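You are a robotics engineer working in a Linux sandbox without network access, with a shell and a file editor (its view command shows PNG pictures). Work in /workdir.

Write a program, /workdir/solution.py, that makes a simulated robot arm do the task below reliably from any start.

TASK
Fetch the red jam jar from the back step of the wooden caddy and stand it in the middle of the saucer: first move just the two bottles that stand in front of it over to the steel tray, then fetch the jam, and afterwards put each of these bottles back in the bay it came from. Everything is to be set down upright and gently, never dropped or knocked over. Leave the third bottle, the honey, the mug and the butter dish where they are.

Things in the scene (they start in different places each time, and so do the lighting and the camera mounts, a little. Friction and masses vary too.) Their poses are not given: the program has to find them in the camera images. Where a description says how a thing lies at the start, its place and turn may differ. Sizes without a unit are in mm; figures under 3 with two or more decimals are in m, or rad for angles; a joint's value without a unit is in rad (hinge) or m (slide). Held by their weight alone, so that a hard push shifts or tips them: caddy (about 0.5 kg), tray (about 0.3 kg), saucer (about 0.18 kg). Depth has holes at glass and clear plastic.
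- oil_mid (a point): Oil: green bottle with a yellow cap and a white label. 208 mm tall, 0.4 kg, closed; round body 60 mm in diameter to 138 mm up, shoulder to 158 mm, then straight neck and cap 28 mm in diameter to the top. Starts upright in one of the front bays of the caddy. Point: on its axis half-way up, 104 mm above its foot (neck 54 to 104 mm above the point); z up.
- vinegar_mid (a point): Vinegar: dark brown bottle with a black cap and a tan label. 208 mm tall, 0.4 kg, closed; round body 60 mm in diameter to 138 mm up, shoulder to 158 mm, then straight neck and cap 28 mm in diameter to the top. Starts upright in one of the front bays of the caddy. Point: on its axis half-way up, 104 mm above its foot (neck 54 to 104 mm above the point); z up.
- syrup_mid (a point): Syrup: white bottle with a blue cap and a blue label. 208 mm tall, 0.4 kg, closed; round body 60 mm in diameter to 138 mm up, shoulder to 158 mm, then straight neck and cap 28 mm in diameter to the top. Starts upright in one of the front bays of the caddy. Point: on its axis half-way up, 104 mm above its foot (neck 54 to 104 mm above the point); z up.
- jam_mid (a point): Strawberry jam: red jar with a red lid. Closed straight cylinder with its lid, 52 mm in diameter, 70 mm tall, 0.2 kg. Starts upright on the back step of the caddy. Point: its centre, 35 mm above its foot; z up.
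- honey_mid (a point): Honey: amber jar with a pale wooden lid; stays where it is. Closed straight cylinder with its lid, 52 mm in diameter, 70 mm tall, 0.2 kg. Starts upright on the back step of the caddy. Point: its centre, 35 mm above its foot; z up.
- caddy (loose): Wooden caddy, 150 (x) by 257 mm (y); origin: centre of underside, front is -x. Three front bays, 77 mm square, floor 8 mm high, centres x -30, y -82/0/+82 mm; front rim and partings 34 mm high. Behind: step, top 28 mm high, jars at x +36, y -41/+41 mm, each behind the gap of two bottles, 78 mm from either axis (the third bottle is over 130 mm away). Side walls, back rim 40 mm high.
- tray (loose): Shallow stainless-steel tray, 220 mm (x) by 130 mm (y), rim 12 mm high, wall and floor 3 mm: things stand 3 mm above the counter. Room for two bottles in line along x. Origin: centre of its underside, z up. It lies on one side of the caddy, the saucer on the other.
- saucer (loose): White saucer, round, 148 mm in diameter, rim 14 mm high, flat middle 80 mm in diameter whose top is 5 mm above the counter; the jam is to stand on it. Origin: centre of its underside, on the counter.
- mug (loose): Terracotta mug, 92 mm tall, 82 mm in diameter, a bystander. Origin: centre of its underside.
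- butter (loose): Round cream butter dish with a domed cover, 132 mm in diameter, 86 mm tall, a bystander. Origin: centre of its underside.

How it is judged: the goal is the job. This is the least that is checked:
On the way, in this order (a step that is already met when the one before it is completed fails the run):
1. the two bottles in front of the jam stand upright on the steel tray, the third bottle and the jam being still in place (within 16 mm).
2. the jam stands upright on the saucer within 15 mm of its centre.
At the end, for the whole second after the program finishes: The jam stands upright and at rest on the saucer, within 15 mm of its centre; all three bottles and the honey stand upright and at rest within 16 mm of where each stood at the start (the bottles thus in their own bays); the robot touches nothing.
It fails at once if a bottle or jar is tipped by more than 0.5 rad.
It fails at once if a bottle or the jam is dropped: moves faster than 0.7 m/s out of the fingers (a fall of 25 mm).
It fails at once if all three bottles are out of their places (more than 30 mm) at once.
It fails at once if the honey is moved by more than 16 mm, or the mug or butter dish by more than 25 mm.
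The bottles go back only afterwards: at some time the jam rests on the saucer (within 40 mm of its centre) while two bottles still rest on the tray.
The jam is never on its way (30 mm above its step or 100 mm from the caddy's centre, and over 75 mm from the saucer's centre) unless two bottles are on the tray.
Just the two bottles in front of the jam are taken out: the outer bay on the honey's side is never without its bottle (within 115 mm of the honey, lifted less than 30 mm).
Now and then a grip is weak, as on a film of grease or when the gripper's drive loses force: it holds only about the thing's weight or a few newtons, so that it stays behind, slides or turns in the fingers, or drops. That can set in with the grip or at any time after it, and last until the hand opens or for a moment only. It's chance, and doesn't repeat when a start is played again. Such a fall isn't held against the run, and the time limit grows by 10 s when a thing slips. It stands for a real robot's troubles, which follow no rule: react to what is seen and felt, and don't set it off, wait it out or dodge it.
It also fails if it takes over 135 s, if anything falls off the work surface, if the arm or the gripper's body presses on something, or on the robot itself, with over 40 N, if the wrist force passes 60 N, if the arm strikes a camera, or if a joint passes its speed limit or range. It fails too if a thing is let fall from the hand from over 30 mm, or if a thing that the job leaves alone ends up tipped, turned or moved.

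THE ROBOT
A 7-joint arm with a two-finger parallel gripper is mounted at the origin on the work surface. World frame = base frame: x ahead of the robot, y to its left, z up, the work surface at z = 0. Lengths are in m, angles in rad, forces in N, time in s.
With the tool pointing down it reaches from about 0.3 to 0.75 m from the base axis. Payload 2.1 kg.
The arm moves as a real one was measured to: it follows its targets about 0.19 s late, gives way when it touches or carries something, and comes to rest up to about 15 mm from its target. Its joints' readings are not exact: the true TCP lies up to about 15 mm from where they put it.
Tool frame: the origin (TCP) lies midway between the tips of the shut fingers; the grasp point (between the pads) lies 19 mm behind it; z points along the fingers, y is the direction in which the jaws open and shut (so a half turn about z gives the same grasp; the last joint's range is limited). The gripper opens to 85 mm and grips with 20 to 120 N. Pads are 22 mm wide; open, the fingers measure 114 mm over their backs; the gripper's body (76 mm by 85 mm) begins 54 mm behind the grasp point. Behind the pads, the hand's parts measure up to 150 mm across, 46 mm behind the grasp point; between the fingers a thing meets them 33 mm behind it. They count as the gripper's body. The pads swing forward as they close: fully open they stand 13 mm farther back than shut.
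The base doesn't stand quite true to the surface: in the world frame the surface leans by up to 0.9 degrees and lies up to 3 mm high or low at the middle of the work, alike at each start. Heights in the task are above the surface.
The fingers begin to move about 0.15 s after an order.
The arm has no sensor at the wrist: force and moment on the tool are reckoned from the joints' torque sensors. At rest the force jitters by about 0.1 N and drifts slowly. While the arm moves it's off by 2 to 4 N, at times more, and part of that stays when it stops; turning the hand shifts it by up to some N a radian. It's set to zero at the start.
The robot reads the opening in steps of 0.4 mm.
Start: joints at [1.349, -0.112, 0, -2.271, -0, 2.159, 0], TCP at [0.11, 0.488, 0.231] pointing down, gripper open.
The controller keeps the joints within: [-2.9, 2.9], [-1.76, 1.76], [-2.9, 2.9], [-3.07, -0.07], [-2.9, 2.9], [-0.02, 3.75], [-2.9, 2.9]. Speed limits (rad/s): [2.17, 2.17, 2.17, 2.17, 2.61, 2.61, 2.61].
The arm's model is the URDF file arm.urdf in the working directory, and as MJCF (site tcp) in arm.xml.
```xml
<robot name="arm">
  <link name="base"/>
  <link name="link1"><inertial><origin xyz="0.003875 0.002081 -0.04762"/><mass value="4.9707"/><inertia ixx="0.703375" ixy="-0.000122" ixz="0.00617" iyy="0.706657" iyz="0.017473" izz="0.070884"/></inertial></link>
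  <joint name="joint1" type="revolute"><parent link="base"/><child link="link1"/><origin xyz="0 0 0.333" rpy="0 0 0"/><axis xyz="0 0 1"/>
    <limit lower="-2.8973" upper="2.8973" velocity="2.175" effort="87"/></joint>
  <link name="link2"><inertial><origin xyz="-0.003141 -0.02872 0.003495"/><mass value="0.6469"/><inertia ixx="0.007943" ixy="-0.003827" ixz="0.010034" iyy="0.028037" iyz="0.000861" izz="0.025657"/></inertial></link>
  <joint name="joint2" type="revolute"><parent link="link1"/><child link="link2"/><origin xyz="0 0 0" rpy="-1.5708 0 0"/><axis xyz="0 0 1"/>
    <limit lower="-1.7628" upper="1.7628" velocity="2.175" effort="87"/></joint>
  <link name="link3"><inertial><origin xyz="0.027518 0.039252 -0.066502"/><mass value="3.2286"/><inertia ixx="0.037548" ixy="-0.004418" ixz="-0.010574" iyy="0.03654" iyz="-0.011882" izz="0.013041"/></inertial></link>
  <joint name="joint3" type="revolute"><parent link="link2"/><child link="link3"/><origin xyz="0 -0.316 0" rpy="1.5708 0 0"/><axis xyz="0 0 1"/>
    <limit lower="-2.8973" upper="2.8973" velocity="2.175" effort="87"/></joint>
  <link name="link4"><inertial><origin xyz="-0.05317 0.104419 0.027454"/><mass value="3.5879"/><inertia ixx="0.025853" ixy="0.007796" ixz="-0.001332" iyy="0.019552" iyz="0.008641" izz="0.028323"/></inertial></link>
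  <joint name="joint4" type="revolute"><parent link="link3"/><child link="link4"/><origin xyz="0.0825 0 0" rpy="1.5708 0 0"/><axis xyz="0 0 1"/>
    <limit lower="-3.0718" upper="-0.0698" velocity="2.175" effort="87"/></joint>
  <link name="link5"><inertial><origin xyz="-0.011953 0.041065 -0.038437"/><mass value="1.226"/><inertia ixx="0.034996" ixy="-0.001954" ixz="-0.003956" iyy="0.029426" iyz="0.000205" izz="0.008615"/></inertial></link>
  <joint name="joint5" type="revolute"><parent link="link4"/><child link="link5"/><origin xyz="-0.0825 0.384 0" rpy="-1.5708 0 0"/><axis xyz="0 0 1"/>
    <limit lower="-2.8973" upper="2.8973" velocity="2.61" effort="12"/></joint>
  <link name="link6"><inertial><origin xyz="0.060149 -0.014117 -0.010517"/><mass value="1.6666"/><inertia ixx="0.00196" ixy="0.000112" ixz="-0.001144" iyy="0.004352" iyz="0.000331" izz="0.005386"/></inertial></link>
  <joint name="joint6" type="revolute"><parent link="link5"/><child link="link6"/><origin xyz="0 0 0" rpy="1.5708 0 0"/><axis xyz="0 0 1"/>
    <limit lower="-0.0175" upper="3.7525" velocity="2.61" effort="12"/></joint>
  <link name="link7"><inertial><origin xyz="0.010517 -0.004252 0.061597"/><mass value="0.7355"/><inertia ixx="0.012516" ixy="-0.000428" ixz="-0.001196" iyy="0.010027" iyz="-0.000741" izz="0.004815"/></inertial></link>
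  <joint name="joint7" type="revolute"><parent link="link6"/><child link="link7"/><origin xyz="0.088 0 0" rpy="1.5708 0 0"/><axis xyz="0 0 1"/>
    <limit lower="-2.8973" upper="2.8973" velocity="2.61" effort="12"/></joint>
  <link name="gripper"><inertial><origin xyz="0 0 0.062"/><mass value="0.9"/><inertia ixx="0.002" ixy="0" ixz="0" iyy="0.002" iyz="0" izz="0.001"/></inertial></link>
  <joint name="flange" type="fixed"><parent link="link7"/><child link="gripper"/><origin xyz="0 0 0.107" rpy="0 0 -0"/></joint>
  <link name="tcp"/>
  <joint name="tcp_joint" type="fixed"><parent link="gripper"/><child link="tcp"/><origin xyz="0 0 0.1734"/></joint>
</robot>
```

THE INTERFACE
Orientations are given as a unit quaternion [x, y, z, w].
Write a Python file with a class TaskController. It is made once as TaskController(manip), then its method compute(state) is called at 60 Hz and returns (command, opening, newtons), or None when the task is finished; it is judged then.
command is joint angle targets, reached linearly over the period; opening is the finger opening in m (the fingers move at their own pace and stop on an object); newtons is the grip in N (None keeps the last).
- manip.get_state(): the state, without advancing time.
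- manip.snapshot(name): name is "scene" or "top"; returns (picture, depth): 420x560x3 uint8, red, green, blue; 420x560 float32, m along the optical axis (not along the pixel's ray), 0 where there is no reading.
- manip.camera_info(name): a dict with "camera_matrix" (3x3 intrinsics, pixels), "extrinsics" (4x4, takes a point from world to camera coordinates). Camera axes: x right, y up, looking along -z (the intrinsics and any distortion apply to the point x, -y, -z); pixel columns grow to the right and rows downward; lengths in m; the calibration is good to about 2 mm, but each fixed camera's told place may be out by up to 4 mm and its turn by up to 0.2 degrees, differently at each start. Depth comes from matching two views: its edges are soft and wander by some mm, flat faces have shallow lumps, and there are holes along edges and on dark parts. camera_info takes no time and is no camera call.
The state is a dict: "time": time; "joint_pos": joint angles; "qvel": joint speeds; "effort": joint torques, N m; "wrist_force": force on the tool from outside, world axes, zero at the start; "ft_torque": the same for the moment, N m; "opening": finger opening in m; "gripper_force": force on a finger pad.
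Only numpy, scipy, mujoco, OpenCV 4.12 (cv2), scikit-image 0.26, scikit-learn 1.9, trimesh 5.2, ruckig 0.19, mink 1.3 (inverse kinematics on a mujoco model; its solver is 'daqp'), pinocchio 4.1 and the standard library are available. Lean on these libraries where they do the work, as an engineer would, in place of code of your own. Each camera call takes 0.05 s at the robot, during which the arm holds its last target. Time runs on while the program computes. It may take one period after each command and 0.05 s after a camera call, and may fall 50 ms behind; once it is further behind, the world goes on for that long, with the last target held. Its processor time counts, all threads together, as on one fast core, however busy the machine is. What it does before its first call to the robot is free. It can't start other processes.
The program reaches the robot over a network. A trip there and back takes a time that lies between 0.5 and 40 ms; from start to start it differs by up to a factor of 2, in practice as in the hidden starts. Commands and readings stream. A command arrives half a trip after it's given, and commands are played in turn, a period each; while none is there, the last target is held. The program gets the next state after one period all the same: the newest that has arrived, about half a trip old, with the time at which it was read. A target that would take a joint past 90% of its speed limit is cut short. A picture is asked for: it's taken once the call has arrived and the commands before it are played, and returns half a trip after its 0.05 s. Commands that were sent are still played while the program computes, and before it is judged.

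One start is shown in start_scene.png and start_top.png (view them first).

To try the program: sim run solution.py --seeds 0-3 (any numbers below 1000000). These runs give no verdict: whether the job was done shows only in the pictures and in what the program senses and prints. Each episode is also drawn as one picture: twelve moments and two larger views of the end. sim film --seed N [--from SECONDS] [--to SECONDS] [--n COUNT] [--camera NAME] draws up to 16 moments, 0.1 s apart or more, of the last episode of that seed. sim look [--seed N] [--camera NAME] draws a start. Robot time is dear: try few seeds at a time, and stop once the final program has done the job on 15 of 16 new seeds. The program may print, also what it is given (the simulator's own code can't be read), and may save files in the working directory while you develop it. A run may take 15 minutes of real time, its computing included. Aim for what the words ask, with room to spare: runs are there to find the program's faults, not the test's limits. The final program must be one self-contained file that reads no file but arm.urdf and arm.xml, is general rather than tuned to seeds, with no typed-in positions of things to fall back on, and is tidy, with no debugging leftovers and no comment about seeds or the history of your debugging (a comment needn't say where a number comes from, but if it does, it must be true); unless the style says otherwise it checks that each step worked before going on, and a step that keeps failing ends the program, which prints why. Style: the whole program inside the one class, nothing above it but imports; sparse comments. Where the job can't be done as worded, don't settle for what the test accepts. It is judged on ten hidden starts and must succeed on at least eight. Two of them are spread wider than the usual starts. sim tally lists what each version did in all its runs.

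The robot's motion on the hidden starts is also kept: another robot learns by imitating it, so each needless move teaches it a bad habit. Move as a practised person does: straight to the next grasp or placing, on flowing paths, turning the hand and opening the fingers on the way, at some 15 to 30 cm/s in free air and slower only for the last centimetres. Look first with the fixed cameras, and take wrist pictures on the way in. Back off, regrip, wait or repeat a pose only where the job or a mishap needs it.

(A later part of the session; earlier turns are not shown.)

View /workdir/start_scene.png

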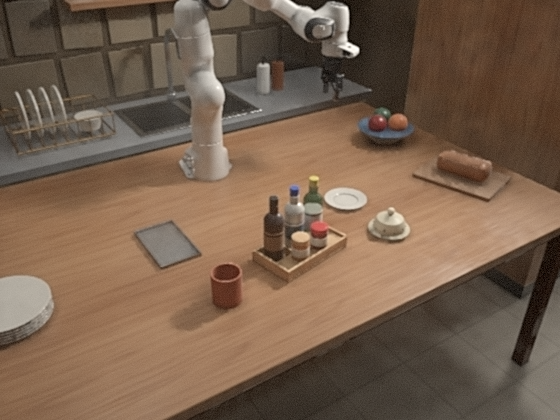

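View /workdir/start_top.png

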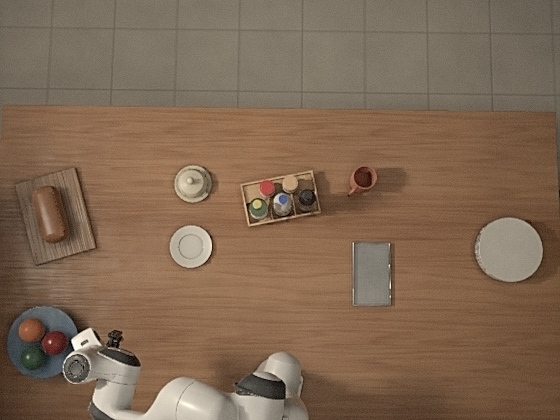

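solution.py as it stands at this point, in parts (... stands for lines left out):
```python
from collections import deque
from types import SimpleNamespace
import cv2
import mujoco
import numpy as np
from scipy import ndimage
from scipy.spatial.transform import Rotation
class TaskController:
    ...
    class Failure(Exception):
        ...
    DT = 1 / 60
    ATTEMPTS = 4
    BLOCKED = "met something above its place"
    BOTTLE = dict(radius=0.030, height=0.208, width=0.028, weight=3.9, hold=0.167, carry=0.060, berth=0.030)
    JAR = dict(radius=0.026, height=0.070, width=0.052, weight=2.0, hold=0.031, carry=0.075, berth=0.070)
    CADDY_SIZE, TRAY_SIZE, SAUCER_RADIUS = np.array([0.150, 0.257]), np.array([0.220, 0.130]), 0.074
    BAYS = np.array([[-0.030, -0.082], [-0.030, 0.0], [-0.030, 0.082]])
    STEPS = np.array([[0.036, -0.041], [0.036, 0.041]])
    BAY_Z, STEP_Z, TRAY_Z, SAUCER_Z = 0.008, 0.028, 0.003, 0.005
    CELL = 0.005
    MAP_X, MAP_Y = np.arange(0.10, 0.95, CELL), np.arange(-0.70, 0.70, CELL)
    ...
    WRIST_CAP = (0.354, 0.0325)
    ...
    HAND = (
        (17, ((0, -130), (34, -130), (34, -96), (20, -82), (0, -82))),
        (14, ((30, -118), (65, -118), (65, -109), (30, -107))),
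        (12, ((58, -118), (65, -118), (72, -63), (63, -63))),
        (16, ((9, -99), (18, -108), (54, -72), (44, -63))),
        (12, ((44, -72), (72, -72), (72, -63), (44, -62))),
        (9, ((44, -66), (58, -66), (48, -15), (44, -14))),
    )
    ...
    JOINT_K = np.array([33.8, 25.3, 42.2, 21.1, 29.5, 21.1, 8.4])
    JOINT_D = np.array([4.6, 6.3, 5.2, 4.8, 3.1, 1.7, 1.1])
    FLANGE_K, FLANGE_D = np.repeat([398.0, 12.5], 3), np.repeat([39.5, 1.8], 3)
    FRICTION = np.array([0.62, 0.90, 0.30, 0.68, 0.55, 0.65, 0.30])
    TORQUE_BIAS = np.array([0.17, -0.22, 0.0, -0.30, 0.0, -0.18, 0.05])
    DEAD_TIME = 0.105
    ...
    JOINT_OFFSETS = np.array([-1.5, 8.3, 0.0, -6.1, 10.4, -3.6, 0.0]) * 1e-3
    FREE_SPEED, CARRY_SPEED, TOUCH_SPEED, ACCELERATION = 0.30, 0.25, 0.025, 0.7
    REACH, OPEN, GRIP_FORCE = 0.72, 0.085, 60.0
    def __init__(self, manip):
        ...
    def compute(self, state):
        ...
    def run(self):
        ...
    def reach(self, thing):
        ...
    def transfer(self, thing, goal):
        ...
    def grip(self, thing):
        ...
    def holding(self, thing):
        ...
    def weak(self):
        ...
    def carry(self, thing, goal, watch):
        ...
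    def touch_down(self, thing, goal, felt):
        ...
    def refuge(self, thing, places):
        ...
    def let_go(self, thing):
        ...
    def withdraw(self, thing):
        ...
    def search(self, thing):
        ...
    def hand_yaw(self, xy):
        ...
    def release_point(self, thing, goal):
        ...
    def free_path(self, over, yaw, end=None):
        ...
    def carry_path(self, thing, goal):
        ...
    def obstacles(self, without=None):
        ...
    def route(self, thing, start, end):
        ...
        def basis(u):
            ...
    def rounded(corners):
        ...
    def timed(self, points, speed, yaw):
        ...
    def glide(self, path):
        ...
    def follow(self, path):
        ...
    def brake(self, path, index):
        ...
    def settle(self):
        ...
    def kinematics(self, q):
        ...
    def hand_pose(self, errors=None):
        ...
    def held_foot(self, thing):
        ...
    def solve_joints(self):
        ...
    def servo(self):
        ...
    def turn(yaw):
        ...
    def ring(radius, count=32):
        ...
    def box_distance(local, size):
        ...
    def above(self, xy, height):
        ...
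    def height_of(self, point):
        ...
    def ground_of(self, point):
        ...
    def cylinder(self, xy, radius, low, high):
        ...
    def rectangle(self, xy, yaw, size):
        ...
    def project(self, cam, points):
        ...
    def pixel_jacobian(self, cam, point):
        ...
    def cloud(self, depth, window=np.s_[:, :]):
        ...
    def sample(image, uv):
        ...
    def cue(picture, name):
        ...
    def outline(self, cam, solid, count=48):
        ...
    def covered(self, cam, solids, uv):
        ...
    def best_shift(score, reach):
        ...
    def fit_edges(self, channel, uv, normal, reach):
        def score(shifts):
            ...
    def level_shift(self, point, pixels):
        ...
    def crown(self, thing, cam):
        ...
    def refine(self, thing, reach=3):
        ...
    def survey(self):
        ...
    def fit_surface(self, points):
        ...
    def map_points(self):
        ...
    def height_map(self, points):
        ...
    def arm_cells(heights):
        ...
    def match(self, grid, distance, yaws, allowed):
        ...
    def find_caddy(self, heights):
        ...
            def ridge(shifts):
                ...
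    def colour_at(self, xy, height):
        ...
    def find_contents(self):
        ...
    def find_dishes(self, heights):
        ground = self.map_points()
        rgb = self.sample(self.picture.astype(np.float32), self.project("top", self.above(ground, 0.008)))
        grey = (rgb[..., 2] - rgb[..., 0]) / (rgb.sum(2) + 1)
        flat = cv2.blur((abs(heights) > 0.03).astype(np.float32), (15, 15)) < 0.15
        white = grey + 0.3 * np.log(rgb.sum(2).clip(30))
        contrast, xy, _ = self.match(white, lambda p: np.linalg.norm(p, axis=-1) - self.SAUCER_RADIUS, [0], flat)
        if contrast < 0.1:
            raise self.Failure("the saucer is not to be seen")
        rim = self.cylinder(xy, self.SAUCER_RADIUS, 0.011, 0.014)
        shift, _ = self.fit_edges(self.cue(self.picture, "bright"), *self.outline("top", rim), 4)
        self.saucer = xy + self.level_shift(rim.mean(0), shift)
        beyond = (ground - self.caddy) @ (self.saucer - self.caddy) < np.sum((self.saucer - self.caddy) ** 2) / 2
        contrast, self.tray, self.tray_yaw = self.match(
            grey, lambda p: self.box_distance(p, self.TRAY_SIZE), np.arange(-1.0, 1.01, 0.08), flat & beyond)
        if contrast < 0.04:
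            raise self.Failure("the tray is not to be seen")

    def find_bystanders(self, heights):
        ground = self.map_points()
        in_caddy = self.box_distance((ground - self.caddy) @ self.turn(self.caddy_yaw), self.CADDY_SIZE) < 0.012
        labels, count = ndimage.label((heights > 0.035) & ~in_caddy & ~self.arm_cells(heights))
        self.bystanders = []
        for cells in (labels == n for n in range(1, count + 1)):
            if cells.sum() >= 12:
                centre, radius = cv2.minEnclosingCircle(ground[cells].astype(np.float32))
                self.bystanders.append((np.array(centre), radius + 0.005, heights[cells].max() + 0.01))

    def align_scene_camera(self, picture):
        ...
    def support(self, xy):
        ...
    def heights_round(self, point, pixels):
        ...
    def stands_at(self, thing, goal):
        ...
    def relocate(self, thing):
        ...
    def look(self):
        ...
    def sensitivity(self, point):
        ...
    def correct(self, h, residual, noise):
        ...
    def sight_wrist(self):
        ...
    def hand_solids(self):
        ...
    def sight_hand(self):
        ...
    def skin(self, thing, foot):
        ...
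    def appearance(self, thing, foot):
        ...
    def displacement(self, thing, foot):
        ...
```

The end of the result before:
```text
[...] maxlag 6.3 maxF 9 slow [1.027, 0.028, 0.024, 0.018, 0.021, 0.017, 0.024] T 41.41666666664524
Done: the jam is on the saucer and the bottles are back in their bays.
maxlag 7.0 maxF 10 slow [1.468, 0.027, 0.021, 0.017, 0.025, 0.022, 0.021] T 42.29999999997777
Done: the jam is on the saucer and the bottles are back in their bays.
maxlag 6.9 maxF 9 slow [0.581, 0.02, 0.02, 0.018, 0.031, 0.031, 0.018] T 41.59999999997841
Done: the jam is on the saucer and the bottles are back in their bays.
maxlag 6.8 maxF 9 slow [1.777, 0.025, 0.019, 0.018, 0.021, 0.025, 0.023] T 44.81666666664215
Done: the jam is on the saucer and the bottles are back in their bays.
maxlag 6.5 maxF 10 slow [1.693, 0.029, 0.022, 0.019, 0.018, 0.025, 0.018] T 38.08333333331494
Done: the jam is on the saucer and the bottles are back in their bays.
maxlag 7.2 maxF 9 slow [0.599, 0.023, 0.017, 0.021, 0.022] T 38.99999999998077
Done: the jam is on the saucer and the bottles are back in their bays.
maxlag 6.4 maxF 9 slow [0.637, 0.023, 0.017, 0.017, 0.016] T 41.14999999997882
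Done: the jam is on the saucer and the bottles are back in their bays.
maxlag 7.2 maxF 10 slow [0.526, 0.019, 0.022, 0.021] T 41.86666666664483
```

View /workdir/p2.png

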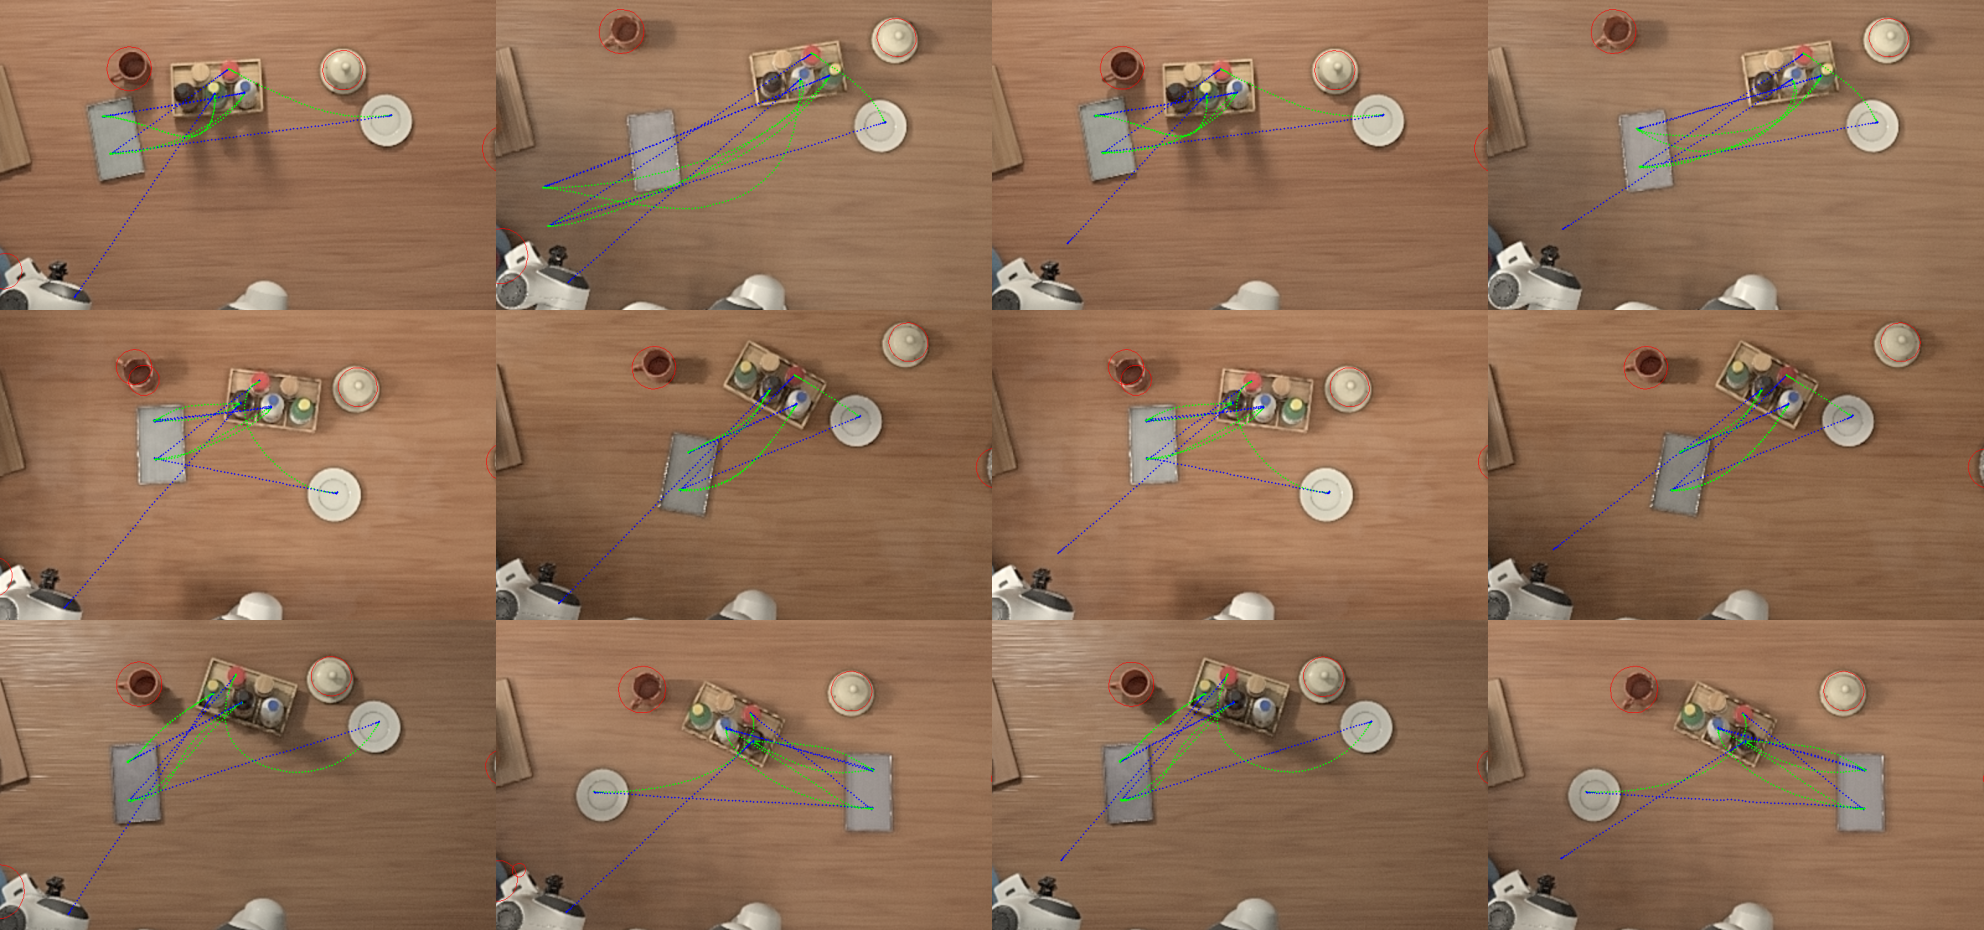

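```bash
cd /workdir; export OMP_NUM_THREADS=1 OPENBLAS_NUM_THREADS=1; cat > t6.py <<'E'
import pickle,glob,numpy as np,cv2
from solution import TaskController as T
d=pickle.load(open('data/s1_987.pkl','rb'));s=T.__new__(T)
E=d['top_info']['extrinsics'];E[:3,3]-=E[:3,:3]@[.04,0,0]
s.cams={n:d[n+'_info'] for n in('top','scene')};s.picture,s.depth=d['top'][0];P=s.cloud(s.depth);s.fit_surface(P);H=s.height_map(P);s.find_caddy(H)
m=s.match;V=[]
def mm(g,*a):
    r=m(g,*a);print(r);V.append(cv2.normalize(g,None,0,255,32).astype('u1'));V.append(a[-1].astype('u1')*255);return r
s.match=mm;s.find_dishes(H);cv2.imwrite('p.png',cv2.resize(np.vstack([np.hstack(V[:2]),np.hstack(V[2:])]),None,fx=2.5,fy=2.5))
E
python3 t6.py
```

View /workdir/p.png

```text
(np.float32(0.29347485), array([ 0.56, -0.36]), 0)
(np.float32(0.15206757), array([0.31 , 0.555]), np.float64(0.1999999999999993))
```

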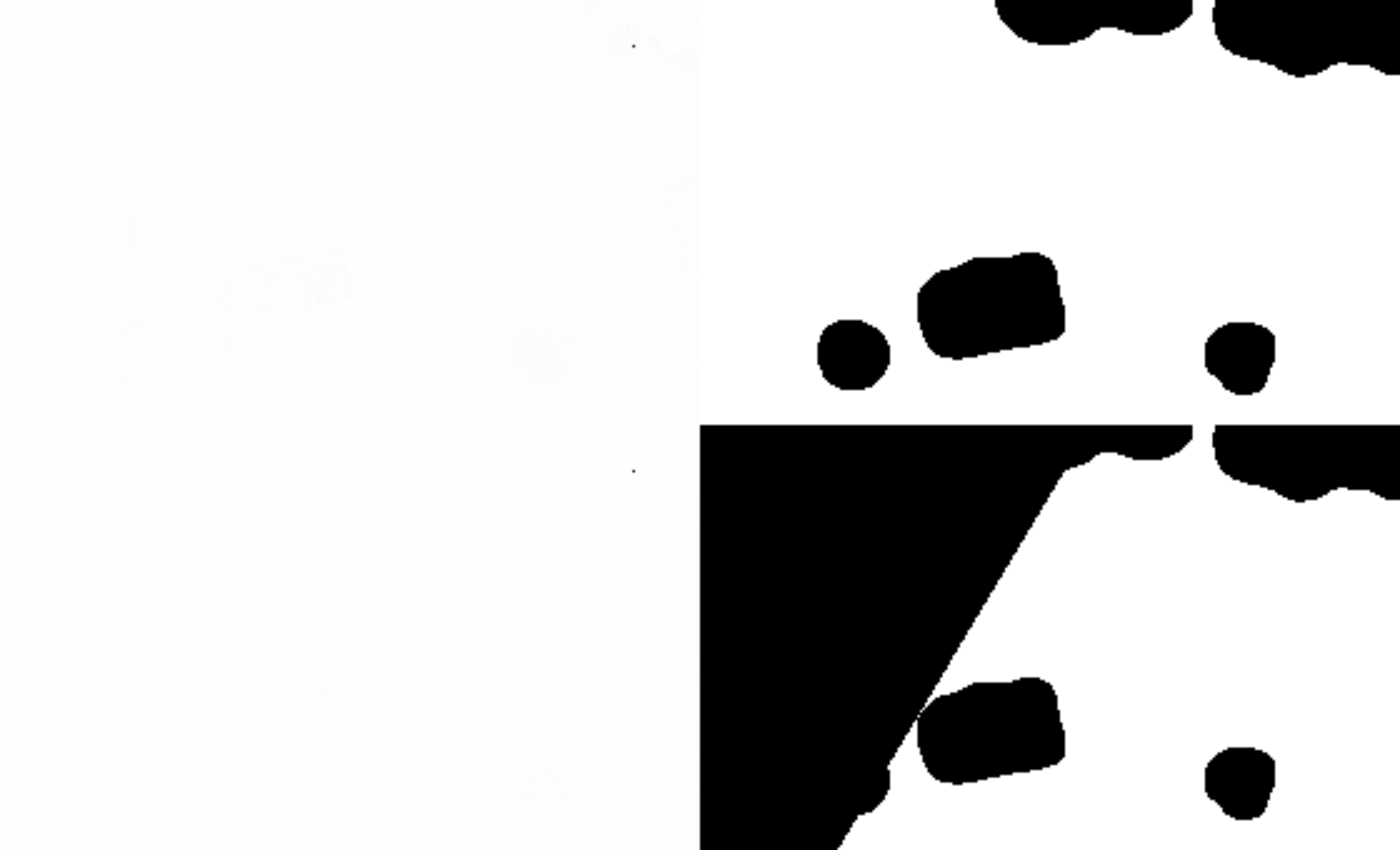

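```bash
cd /workdir; python3 - <<'E'
s=open('solution.py').read()
a="""        rgb = self.sample(self.picture.astype(np.float32), self.project("top", self.above(ground, 0.008)))
        grey = (rgb[..., 2] - rgb[..., 0]) / (rgb.sum(2) + 1)
"""
assert a in s
s=s.replace(a,"""        rgb = self.sample(self.picture, self.project("top", self.above(ground, 0.008))).astype(np.float32)
        brightness = rgb.sum(2).clip(100)
        grey = np.clip((rgb[..., 2] - rgb[..., 0]) / brightness, -0.3, 0.05)
""").replace("np.log(rgb.sum(2).clip(30))","np.log(brightness)")
open('solution.py','w').write(s)
E
time (for i in $(seq 100 123); do sim look --seed $i --camera top; done) | tail -3; ls pics | tail -30
```

```text
picture: /workdir/pics/look_22.png
picture: /workdir/pics/look_23.png
picture: /workdir/pics/look_24.png
film_17_5.png
film_17_6.png
film_17_7.png
film_9_0.png
film_9_1.png
film_9_2.png
look_1.png
look_10.png
look_11.png
look_12.png
look_13.png
look_14.png
look_15.png
look_16.png
look_17.png
look_18.png
look_19.png
look_2.png
look_20.png
look_21.png
look_22.png
look_23.png
look_24.png
look_3.png
look_4.png
look_5.png
look_6.png
look_7.png
look_8.png
look_9.png

real	1m49.777s
user	0m0.779s
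sys	0m0.255s
```

```bash
cd /workdir; export OMP_NUM_THREADS=1 OPENBLAS_NUM_THREADS=1; cat > t7.py <<'E'
import pickle,glob,numpy as np,cv2
from solution import TaskController as T
d=pickle.load(open('data/s1_987.pkl','rb'));V=[]
for i in range(1,25):
    s=T.__new__(T);s.cams={n:d[n+'_info'] for n in('top','scene')};s.plane=np.zeros(3);s.up=np.array([0,0,1.])
    a=cv2.imread('pics/look_%d.png'%i);s.picture=a[...,::-1].copy();s.caddy=np.array([.6,0]);g=s.map_points()
    H=np.where((g[...,0]<.22)|(g[...,0]>.85)|(abs(g[...,1])>.58),.1,0).astype('f4')
    m=s.match;sc=[]
    def mm(*x):r=m(*x);sc.append(r[0]);return r
    s.match=mm
    try:
        s.find_dishes(H)
        for o in(s.saucer+s.ring(.074),s.rectangle(s.tray,s.tray_yaw,s.TRAY_SIZE)):cv2.polylines(a,[s.project('top',s.above(o,.01)).round().astype('i4')],True,(0,255,0))
    except T.Failure as e:print(e)
    a=a[100:360,90:480].copy();cv2.putText(a,'%d %s'%(i+99,np.round(np.float64(sc),2)),(5,15),0,.5,(255,255,255));V.append(a)
cv2.imwrite('p.png',np.vstack([np.hstack(V[i:i+4]) for i in range(0,24,4)]))
E
python3 t7.py
```

View /workdir/p.png

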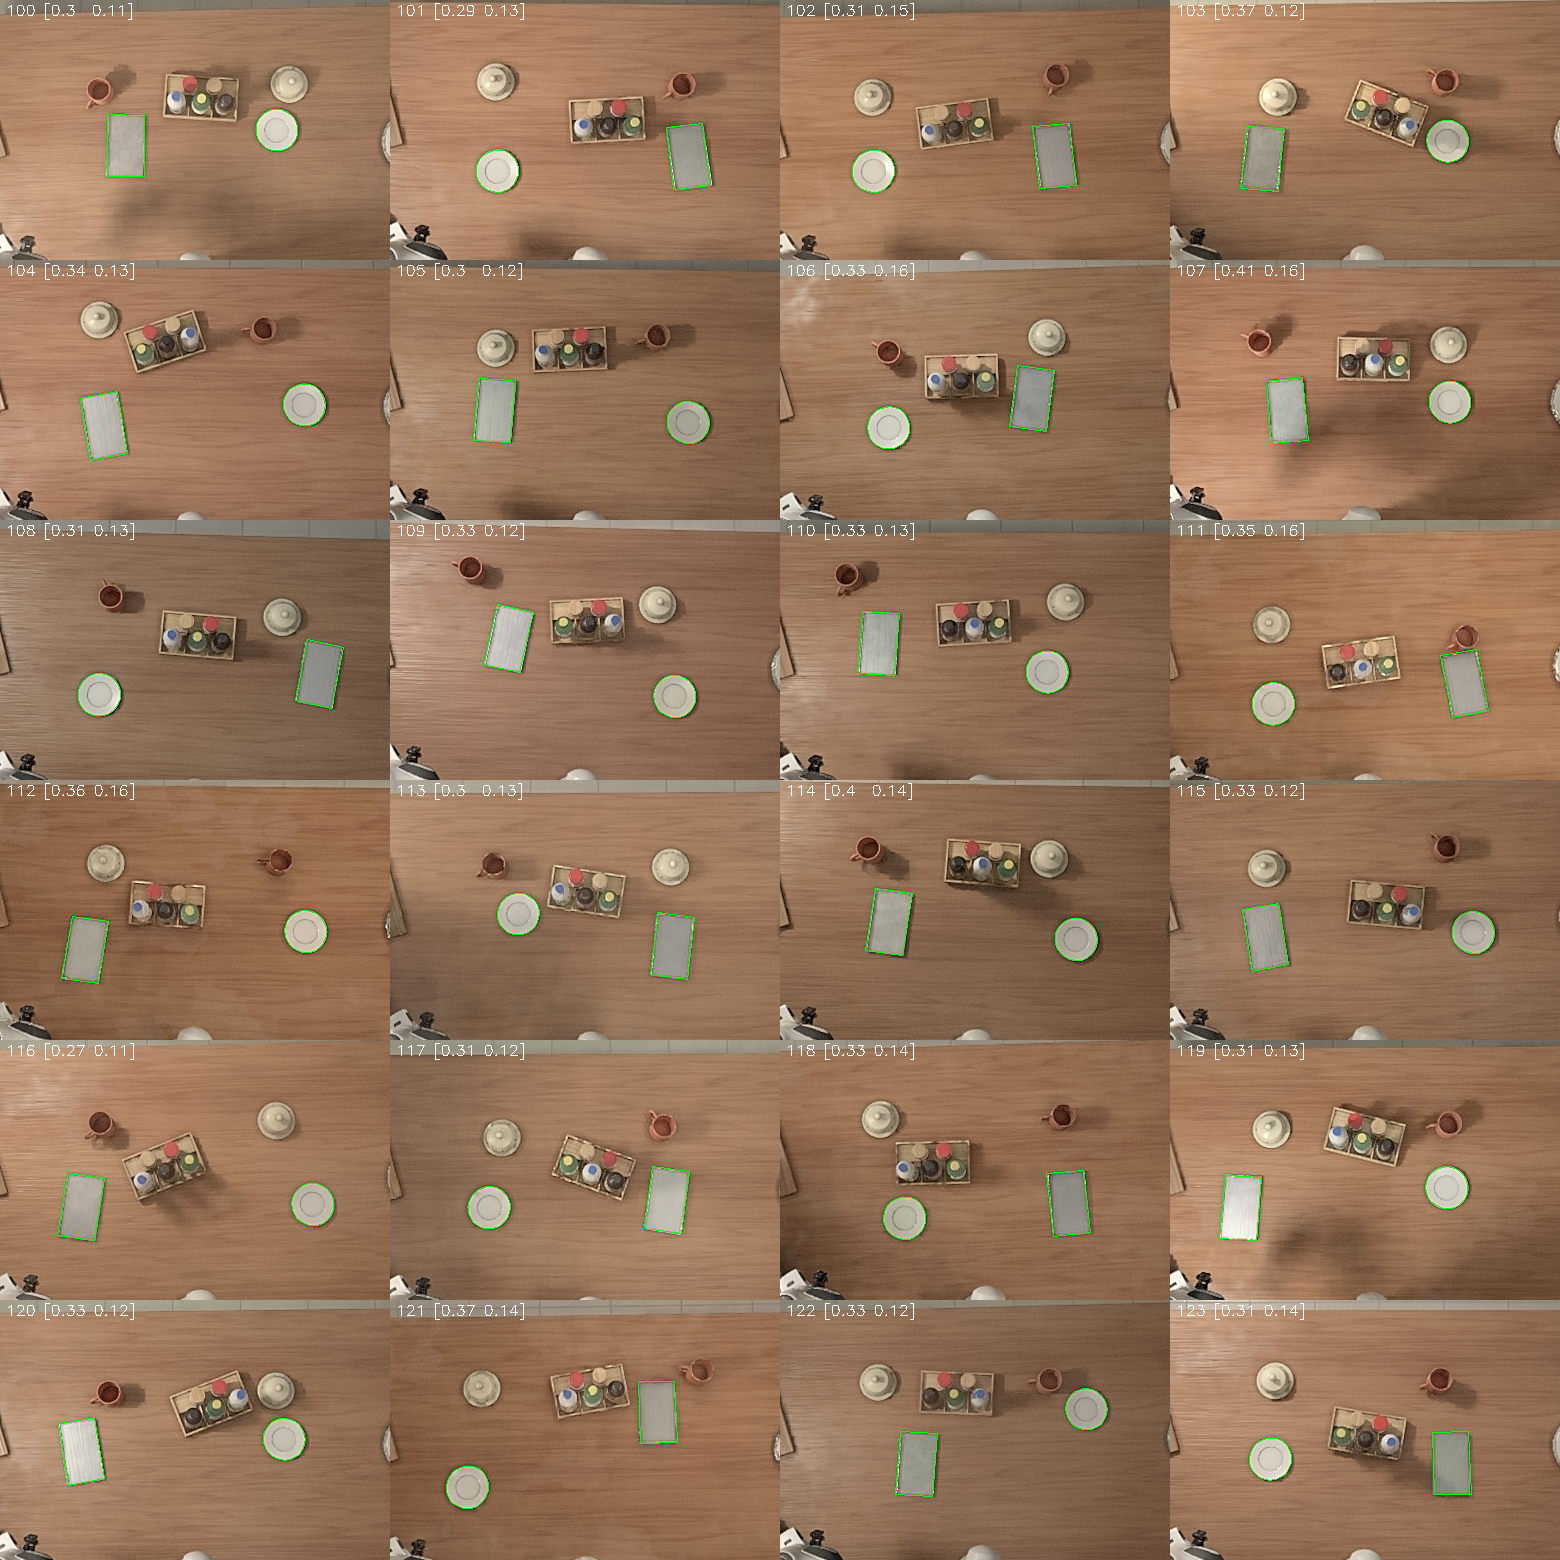

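```bash
cd /workdir; export OMP_NUM_THREADS=1 OPENBLAS_NUM_THREADS=1; python3 - <<'E'
s=open('solution.py').read()
i=s.index("        white = grey + 0.3");j=s.index("    def find_bystanders")
s=s[:i]+'''        contrast, self.tray, self.tray_yaw = self.match(
            grey, lambda p: self.box_distance(p, self.TRAY_SIZE), np.arange(-0.96, 1.0, 0.08), flat)
        if contrast < 0.04:
            raise self.Failure("the tray is not to be seen")
        off_tray = self.box_distance((ground - self.tray) @ self.turn(self.tray_yaw), self.TRAY_SIZE) > 0.05
        white = grey + 0.3 * np.log(brightness)
        contrast, xy, _ = self.match(white, lambda p: np.linalg.norm(p, axis=-1) - self.SAUCER_RADIUS, [0], flat & off_tray)
        if contrast < 0.1:
            raise self.Failure("the saucer is not to be seen")
        rim = self.cylinder(xy, self.SAUCER_RADIUS, 0.011, 0.014)
        shift, _ = self.fit_edges(self.cue(self.picture, "bright"), *self.outline("top", rim), 4)
        self.saucer = xy + self.level_shift(rim.mean(0), shift)

'''+s[j:]
open('solution.py','w').write(s)
E
python3 t7.py; cp p.png p3.png; cat > inj.txt <<'E'
    plan=deque([(.1,0),(.5,1),(None,0),(.55,1),(None,0),(.5,1),(.12,0),(None,0),(.66,0),(.9,0),(.93,1)]);spoof=False;at=None;hide=0
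    def carry_path(s,t,g):
        p=Base.carry_path(s,t,g);s.n=len(p.points);s.k=0;return p
    def carry(s,t,g,watch):
        if watch:s.at,s.hide=s.plan.popleft() if s.plan else (None,0)
        r=yield from Base.carry(s,t,g,watch);return r
    def weak(s):
        s.k=getattr(s,'k',0)+1
        if s.at is not None and (s.k>s.at*s.n*.85 or s.touching):s.spoof=True
        return s.spoof or Base.weak(s)
    def let_go(s,t):
        if s.hide and s.spoof:t.known=False;t.xy=t.xy+[.02,-.015]
        s.spoof=False;s.at=None;yield from Base.let_go(s,t)
E
python3 mkdev.py inj.txt; sim run dev.py --seeds 103,118,121 > o2.txt; cat o2.txt
```

View /workdir/p3.png

```text
seed 103: stopped at 66.83 s: the program stopped with an error, or used up its computing time (66.83 s, 0.79 s of it while the program computed)
  peaks (forces smoothed over 0.04 s; joint_speed as a share of its limit): {'wrist_N': 9.39, 'joint_speed': 0.4}
  printed:
    Traceback (most recent call last):
      File "/workdir/dev.py", line 873, in compute
        pickle.dump(dict(log=s.log,shots=s.manip.shots,cams=s.cams,ev=s.ev,plane=s.plane,shift=s.scene_shift),open('/workdir/runs/%s.pkl'%s.tag,'wb'));return None
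        ~~~~~~~~~~~^^^^^^^^^^^^^^^^^^^^^^^^^^^^^^^^^^^^^^^^^^^^^^^^^^^^^^^^^^^^^^^^^^^^^^^^^^^^^^^^^^^^^^^^^^^^^^^^^^^^^^^^^^^^^^^^^^^^^^^^^^^^^^^^^^^
    OSError: [Errno 27] File too large
    tag 24501_25311
    0.0 corr (0.4, 0.4) [-3.  -0.6] [1.8 6.6 2. ]
    0.0 caddy [548.  -92.9] -0.40 tray [400. 340.] saucer [ 448.9 -305.7] ['oil', 'vinegar'] [-4.7  2.4]
    3.6 corr (0.4, 0.4) [-0.8  0.8] [-1.2  1.8 -4.5]
    5.4 grip oil op 26.6 F 61 hang 167 across -0.8
    5.9    refuge [551.6  -3.6] -> [551.6  -3.7] 0.008 F deque([60.60908429324627, 60.60899868607521], maxlen=2)
    6.7    disp [0. 0.]
    6.7     down (np.True_,) None True oil [1.3 0.1] dz 0.2
    7.1 s: the oil is slipping in the fingers
    8.2 grip oil op 26.6 F 60 hang 167 across -1.0
    8.8    disp [ 0. -2.]
    10.3    refuge [457.6 203.5] -> [450. 225.] 0.0 F deque([59.45706009864807, 59.45705831050873], maxlen=2)
    12.0    disp [0. 2.]
    12.0     down (np.True_,) None True oil [1.  0.3] dz -0.6
    12.5 s: the oil is slipping in the fingers
    14.7    relocate True [471.  210.3] [451.4 225.4] 0.0
    17.8 grip oil op 26.6 F 60 hang 168 across -1.1
    18.6    disp [0. 0.]
    20.5     down (np.True_,) None True oil [0.8 0.8] dz -0.1
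    23.7    seen oil True [0.8 0.2]
    24.4 grip vinegar op 26.6 F 59 hang 167 across 0.7
    25.1    disp [ 0. -2.]
    26.8    refuge [373.6 200.3] -> [355. 235.] 0.0 F deque([59.18892726302147, 59.190271496772766], maxlen=2)
    28.5    disp [0. 0.]
    28.5     down (np.True_,) None True vinegar [1. 0.] dz -0.8
    29.0 s: the vinegar is slipping in the fingers
    31.1    relocate True [376. 220.] [355.2 235.3] 0.0
    33.4    seen oil True kept
    34.2 grip vinegar op 26.6 F 59 hang 167 across -1.4
    34.9    disp [ 0. -2.]
    36.7     down (np.True_,) None True vinegar [0.3 0.9] dz -0.1
    40.1    seen vinegar True kept
    40.7 grip jam op 50.9 F 63 hang 32 across -0.1
    41.3    disp [0. 0.]
    42.9    refuge [ 570.4 -240.8] -> [ 448.9 -305.7] 0.005 F deque([62.63323724269867, 62.63286620378494], maxlen=2)
    45.0    disp [4. 2.]
    45.0     down (np.True_,) None True jam [-0.2 -0.3] dz 0.4
    45.5 s: the jam is slipping in the fingers
    47.9    relocate True [ 468.8 -320.9] [ 448.1 -303.6] 0.005
    50.2    seen jam True [-0.9  2. ]
    51.0 grip vinegar op 26.6 F 59 hang 168 across -1.1
    51.6    refuge [347.6 344. ] -> [348.5 345.1] 0.003 F deque([59.21254947781563, 59.21283736824989], maxlen=2)
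    52.5    disp [0. 0.]
    52.5     down (np.True_,) None True vinegar [0.8 0.7] dz 0.0
    52.9 s: the vinegar is slipping in the fingers
    53.2    seen jam True [-0.9  2.7]
    54.0 grip vinegar op 26.6 F 60 hang 168 across -0.7
    54.7    disp [ 0. -2.]
    57.8     down (np.True_,) None True vinegar [ 0.8 -0.5] dz 1.0
    61.0    seen vinegar True kept
    61.7 grip oil op 26.6 F 60 hang 167 across -0.6
    62.4    disp [0. 0.]
    64.2    refuge [551.   12.3] -> [551.6  -3.7] 0.008 F deque([59.49389174580574, 59.494988322257996], maxlen=2)
    65.2    disp [ 0. -2.]
    65.2     down (np.True_,) None True oil [ 1.3 -0. ] dz 0.8
    65.7 s: the oil is slipping in the fingers
    66.8    disp [0. 0.]
    Done: the jam is on the saucer and the bottles are back in their bays.
seed 118: stopped at 68.04 s: the program stopped with an error, or used up its computing time (68.04 s, 1.18 s of it while the program computed)
  peaks (forces smoothed over 0.04 s; joint_speed as a share of its limit): {'wrist_N': 10.02, 'joint_speed': 0.4}
  printed:
    Traceback (most recent call last):
      File "/workdir/dev.py", line 873, in compute
        pickle.dump(dict(log=s.log,shots=s.manip.shots,cams=s.cams,ev=s.ev,plane=s.plane,shift=s.scene_shift),open('/workdir/runs/%s.pkl'%s.tag,'wb'));return None
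        ~~~~~~~~~~~^^^^^^^^^^^^^^^^^^^^^^^^^^^^^^^^^^^^^^^^^^^^^^^^^^^^^^^^^^^^^^^^^^^^^^^^^^^^^^^^^^^^^^^^^^^^^^^^^^^^^^^^^^^^^^^^^^^^^^^^^^^^^^^^^^^
    OSError: [Errno 27] File too large
    tag 24501_25310
    0.0 caddy [520.3 150.6] -0.00 tray [ 370. -320.] saucer [332.9 254.3] ['oil', 'vinegar'] [-1.4  1.8]
    3.5 corr (0.5, 0.7) [-0.5 -0.7] [-0.7 -0.7  1.6]
    5.4 grip oil op 26.6 F 61 hang 167 across -0.0
    5.9    refuge [489.9  67.8] -> [490.1  68. ] 0.008 F deque([60.299884378910065, 60.29987096786499], maxlen=2)
    6.7    disp [0. 0.]
    6.7     down (np.True_,) None True oil [1.4 0.2] dz 0.0
    7.1 s: the oil is slipping in the fingers
    8.2 grip oil op 26.6 F 60 hang 167 across -0.1
    8.9    disp [ 0. -2.]
    10.3    refuge [ 405.2 -158.1] -> [ 400. -210.] 0.0 F deque([59.484738260507584, 59.47975516319275], maxlen=2)
    11.9    disp [-4.  0.]
    11.9     down (np.True_,) None True oil [0.8 0. ] dz -0.3
    12.4 s: the oil is slipping in the fingers
    14.5    relocate True [ 420.8 -225. ] [ 400.3 -212. ] 0.0
    17.6 grip oil op 26.6 F 60 hang 167 across 1.3
    18.3    disp [ 0. -2.]
    20.1     down (np.True_,) None True oil [ 0.5 -1.4] dz 0.3
    23.6    seen oil True [ 0.5 -0.2]
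    24.4 grip vinegar op 26.6 F 60 hang 167 across -1.4
    25.0    disp [ 0. -2.]
    27.0    refuge [ 325.6 -145.6] -> [ 320. -200.] 0.0 F deque([59.22949522733688, 59.22616928815842], maxlen=2)
    28.6    disp [0. 0.]
    28.6     down (np.True_,) None True vinegar [ 0.3 -1.6] dz -0.6
    29.0 s: the vinegar is slipping in the fingers
    31.5    relocate True [ 340.3 -216.6] [ 321.1 -203. ] 0.0
    33.7    seen oil True [0.3 0.8]
    34.5 grip vinegar op 26.6 F 59 hang 167 across 1.5
    35.2    disp [ 0. -2.]
    37.0     down (np.True_,) None True vinegar [ 0.1 -1.4] dz 0.2
    40.9    seen vinegar True kept
    41.5 grip jam op 50.6 F 62 hang 32 across -1.8
    42.1    disp [ 0. -2.]
    43.6    refuge [355.3 165.1] -> [332.9 254.3] 0.005 F deque([62.45604336261749, 62.4560621380806], maxlen=2)
    45.5    disp [2. 2.]
    45.5     down (np.True_,) None True jam [0.5 1. ] dz -1.5
    46.0 s: the jam is slipping in the fingers
    48.2    relocate True [353.4 240.3] [333.6 254.4] 0.005
    50.6    seen jam True [0.7 0.1]
    51.4 grip vinegar op 26.6 F 59 hang 167 across 1.1
    52.0    refuge [ 318.6 -324.5] -> [ 318.2 -325.6] 0.003 F deque([59.29904758930206, 59.29885044693947], maxlen=2)
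    53.0    disp [0. 0.]
    53.0     down (np.True_,) None True vinegar [1.9 0.1] dz -0.0
    53.4 s: the vinegar is slipping in the fingers
    53.8    seen jam True [0.7 0.1]
    54.5 grip vinegar op 26.6 F 59 hang 167 across -0.1
    55.2    disp [ 0. -2.]
    58.6     down (np.True_,) None True vinegar [0.9 1.5] dz 0.4
    61.9    seen vinegar True kept
    62.6 grip oil op 26.6 F 60 hang 167 across 1.1
    63.4    disp [ 0. -2.]
    65.2    refuge [487.9  38.2] -> [490.1  68. ] 0.008 F deque([59.37631979584694, 59.37853395938873], maxlen=2)
    66.4    disp [4. 2.]
    66.4     down (np.True_,) None True oil [ 1.6 -0.4] dz 0.1
    66.8 s: the oil is slipping in the fingers
    68.0    disp [0. 0.]
    Done: the jam is on the saucer and the bottles are back in their bays.
seed 121: stopped at 67.76 s: the program stopped with an error, or used up its computing time (67.76 s, 0.97 s of it while the program computed)
  peaks (forces smoothed over 0.04 s; joint_speed as a share of its limit): {'wrist_N': 12.91, 'joint_speed': 0.49}
  printed:
    Traceback (most recent call last):
      File "/workdir/dev.py", line 873, in compute
        pickle.dump(dict(log=s.log,shots=s.manip.shots,cams=s.cams,ev=s.ev,plane=s.plane,shift=s.scene_shift),open('/workdir/runs/%s.pkl'%s.tag,'wb'));return None
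        ~~~~~~~~~~~^^^^^^^^^^^^^^^^^^^^^^^^^^^^^^^^^^^^^^^^^^^^^^^^^^^^^^^^^^^^^^^^^^^^^^^^^^^^^^^^^^^^^^^^^^^^^^^^^^^^^^^^^^^^^^^^^^^^^^^^^^^^^^^^^^^
    OSError: [Errno 27] File too large
    tag 24501_25313
    0.0 corr (0.4, 0.4) [2.3 1.2] [-3.  -5.1 -1.3]
    0.0 caddy [661.2 -53. ] 0.16 tray [ 585. -290.] saucer [332.6 378.9] ['oil', 'syrup'] [3.8 1.5]
    4.1 corr (0.4, 0.4) [0.3 0.8] [-1.7 -0.8 -1.3]
    4.1 corr (0.5, 0.7) [ 0.7 -1.9] [1.3 0.7 4.5]
    6.0 grip oil op 26.6 F 60 hang 167 across 0.1
    6.5    refuge [630.2 -58.8] -> [630.5 -58.6] 0.008 F deque([60.24677865207195, 60.24660374969244], maxlen=2)
    7.2    disp [0. 0.]
    7.2     down (np.True_,) None True oil [ 0.7 -0.1] dz 0.0
    7.7 s: the oil is slipping in the fingers
    8.7 grip oil op 26.6 F 61 hang 167 across -0.1
    9.4    disp [ 0. -2.]
    10.8    refuge [ 556.9 -201.9] -> [ 637. -290.] 0.003 F deque([60.44676885008812, 60.44259801506996], maxlen=2)
    12.6    disp [2. 0.]
    12.6     down (np.True_,) None True oil [ 0.2 -1.5] dz 0.0
    13.0 s: the oil is slipping in the fingers
    15.7    relocate True [ 657.2 -306.5] [ 635.4 -291.4] 0.003
    17.6    seen oil True [-1.3 -1.7]
    18.3 grip syrup op 26.6 F 61 hang 167 across -0.5
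    19.0    disp [ 0. -2.]
    21.7     down (np.True_,) None True syrup [ 0.1 -1.4] dz -0.6
    24.8    seen syrup True [-0.5 -1.4]
    25.4 grip jam op 50.6 F 62 hang 32 across -1.0
    26.0    disp [ 0. -2.]
    28.0    refuge [456.2 282.6] -> [465. 295.] 0.0 F deque([62.63460069894791, 62.63388633728027], maxlen=2)
    30.1    disp [-2.  0.]
    30.1     down (np.True_,) None True jam [0.7 0.3] dz -0.8
    30.6 s: the jam is slipping in the fingers
    33.0    relocate True [485.7 280.3] [464.4 292.3] 0.0
    35.7    seen syrup True [-0.5 -1.4]
    36.3 grip jam op 50.6 F 63 hang 32 across -1.2
    37.2    disp [ 0. -2.]
    39.4     down (np.True_,) None True jam [-0.1  0.6] dz -1.0
    43.6    seen jam True [-1.5 -2.4]
    44.4 grip syrup op 26.6 F 61 hang 167 across 0.8
    45.1    disp [ 0. -2.]
    46.4    refuge [549.  -88.9] -> [540. -45.] 0.0 F deque([60.04725828766823, 60.052669644355774], maxlen=2)
    48.2    disp [0. 0.]
    48.2     down (np.True_,) None True syrup [0.6 0.6] dz 0.4
    48.6 s: the syrup is slipping in the fingers
    50.8    relocate True [560.6 -59.4] [542.1 -44.3] 0.0
    53.1    seen jam True [-1.5 -2.4]
    53.9 grip syrup op 26.6 F 60 hang 167 across 1.5
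    54.4    refuge [541.5 -43.8] -> [542.1 -44.3] 0.0 F deque([59.26772117614746, 59.267547726631165], maxlen=2)
    55.0    disp [2. 0.]
    55.0     down (np.True_,) None True syrup [0.1 1.3] dz -0.0
    55.5 s: the syrup is slipping in the fingers
    55.8    seen jam True [-1.8 -2.4]
    56.6 grip syrup op 26.6 F 60 hang 167 across 0.9
    57.3    disp [ 0. -2.]
    59.0     down (np.True_,) None True syrup [0.9 1. ] dz 0.4
    61.9    seen syrup True [-0.  1.]
    62.6 grip oil op 26.6 F 60 hang 167 across 0.9
    63.4    disp [ 0. -2.]
    65.1    refuge [616.3 -57. ] -> [630.5 -58.6] 0.008 F deque([59.885606691241264, 59.887391701340675], maxlen=2)
    66.1    disp [-2.  0.]
    66.1     down (np.True_,) None True oil [1.1 0.6] dz 0.2
    66.6 s: the oil is slipping in the fingers
    67.7    disp [0. 0.]
    Done: the jam is on the saucer and the bottles are back in their bays.
seed 103 drawn, picture: /workdir/pics/film_20_103.png
seed 118 drawn, picture: /workdir/pics/film_20_118.png
seed 121 drawn, picture: /workdir/pics/film_20_121.png
3 run
```

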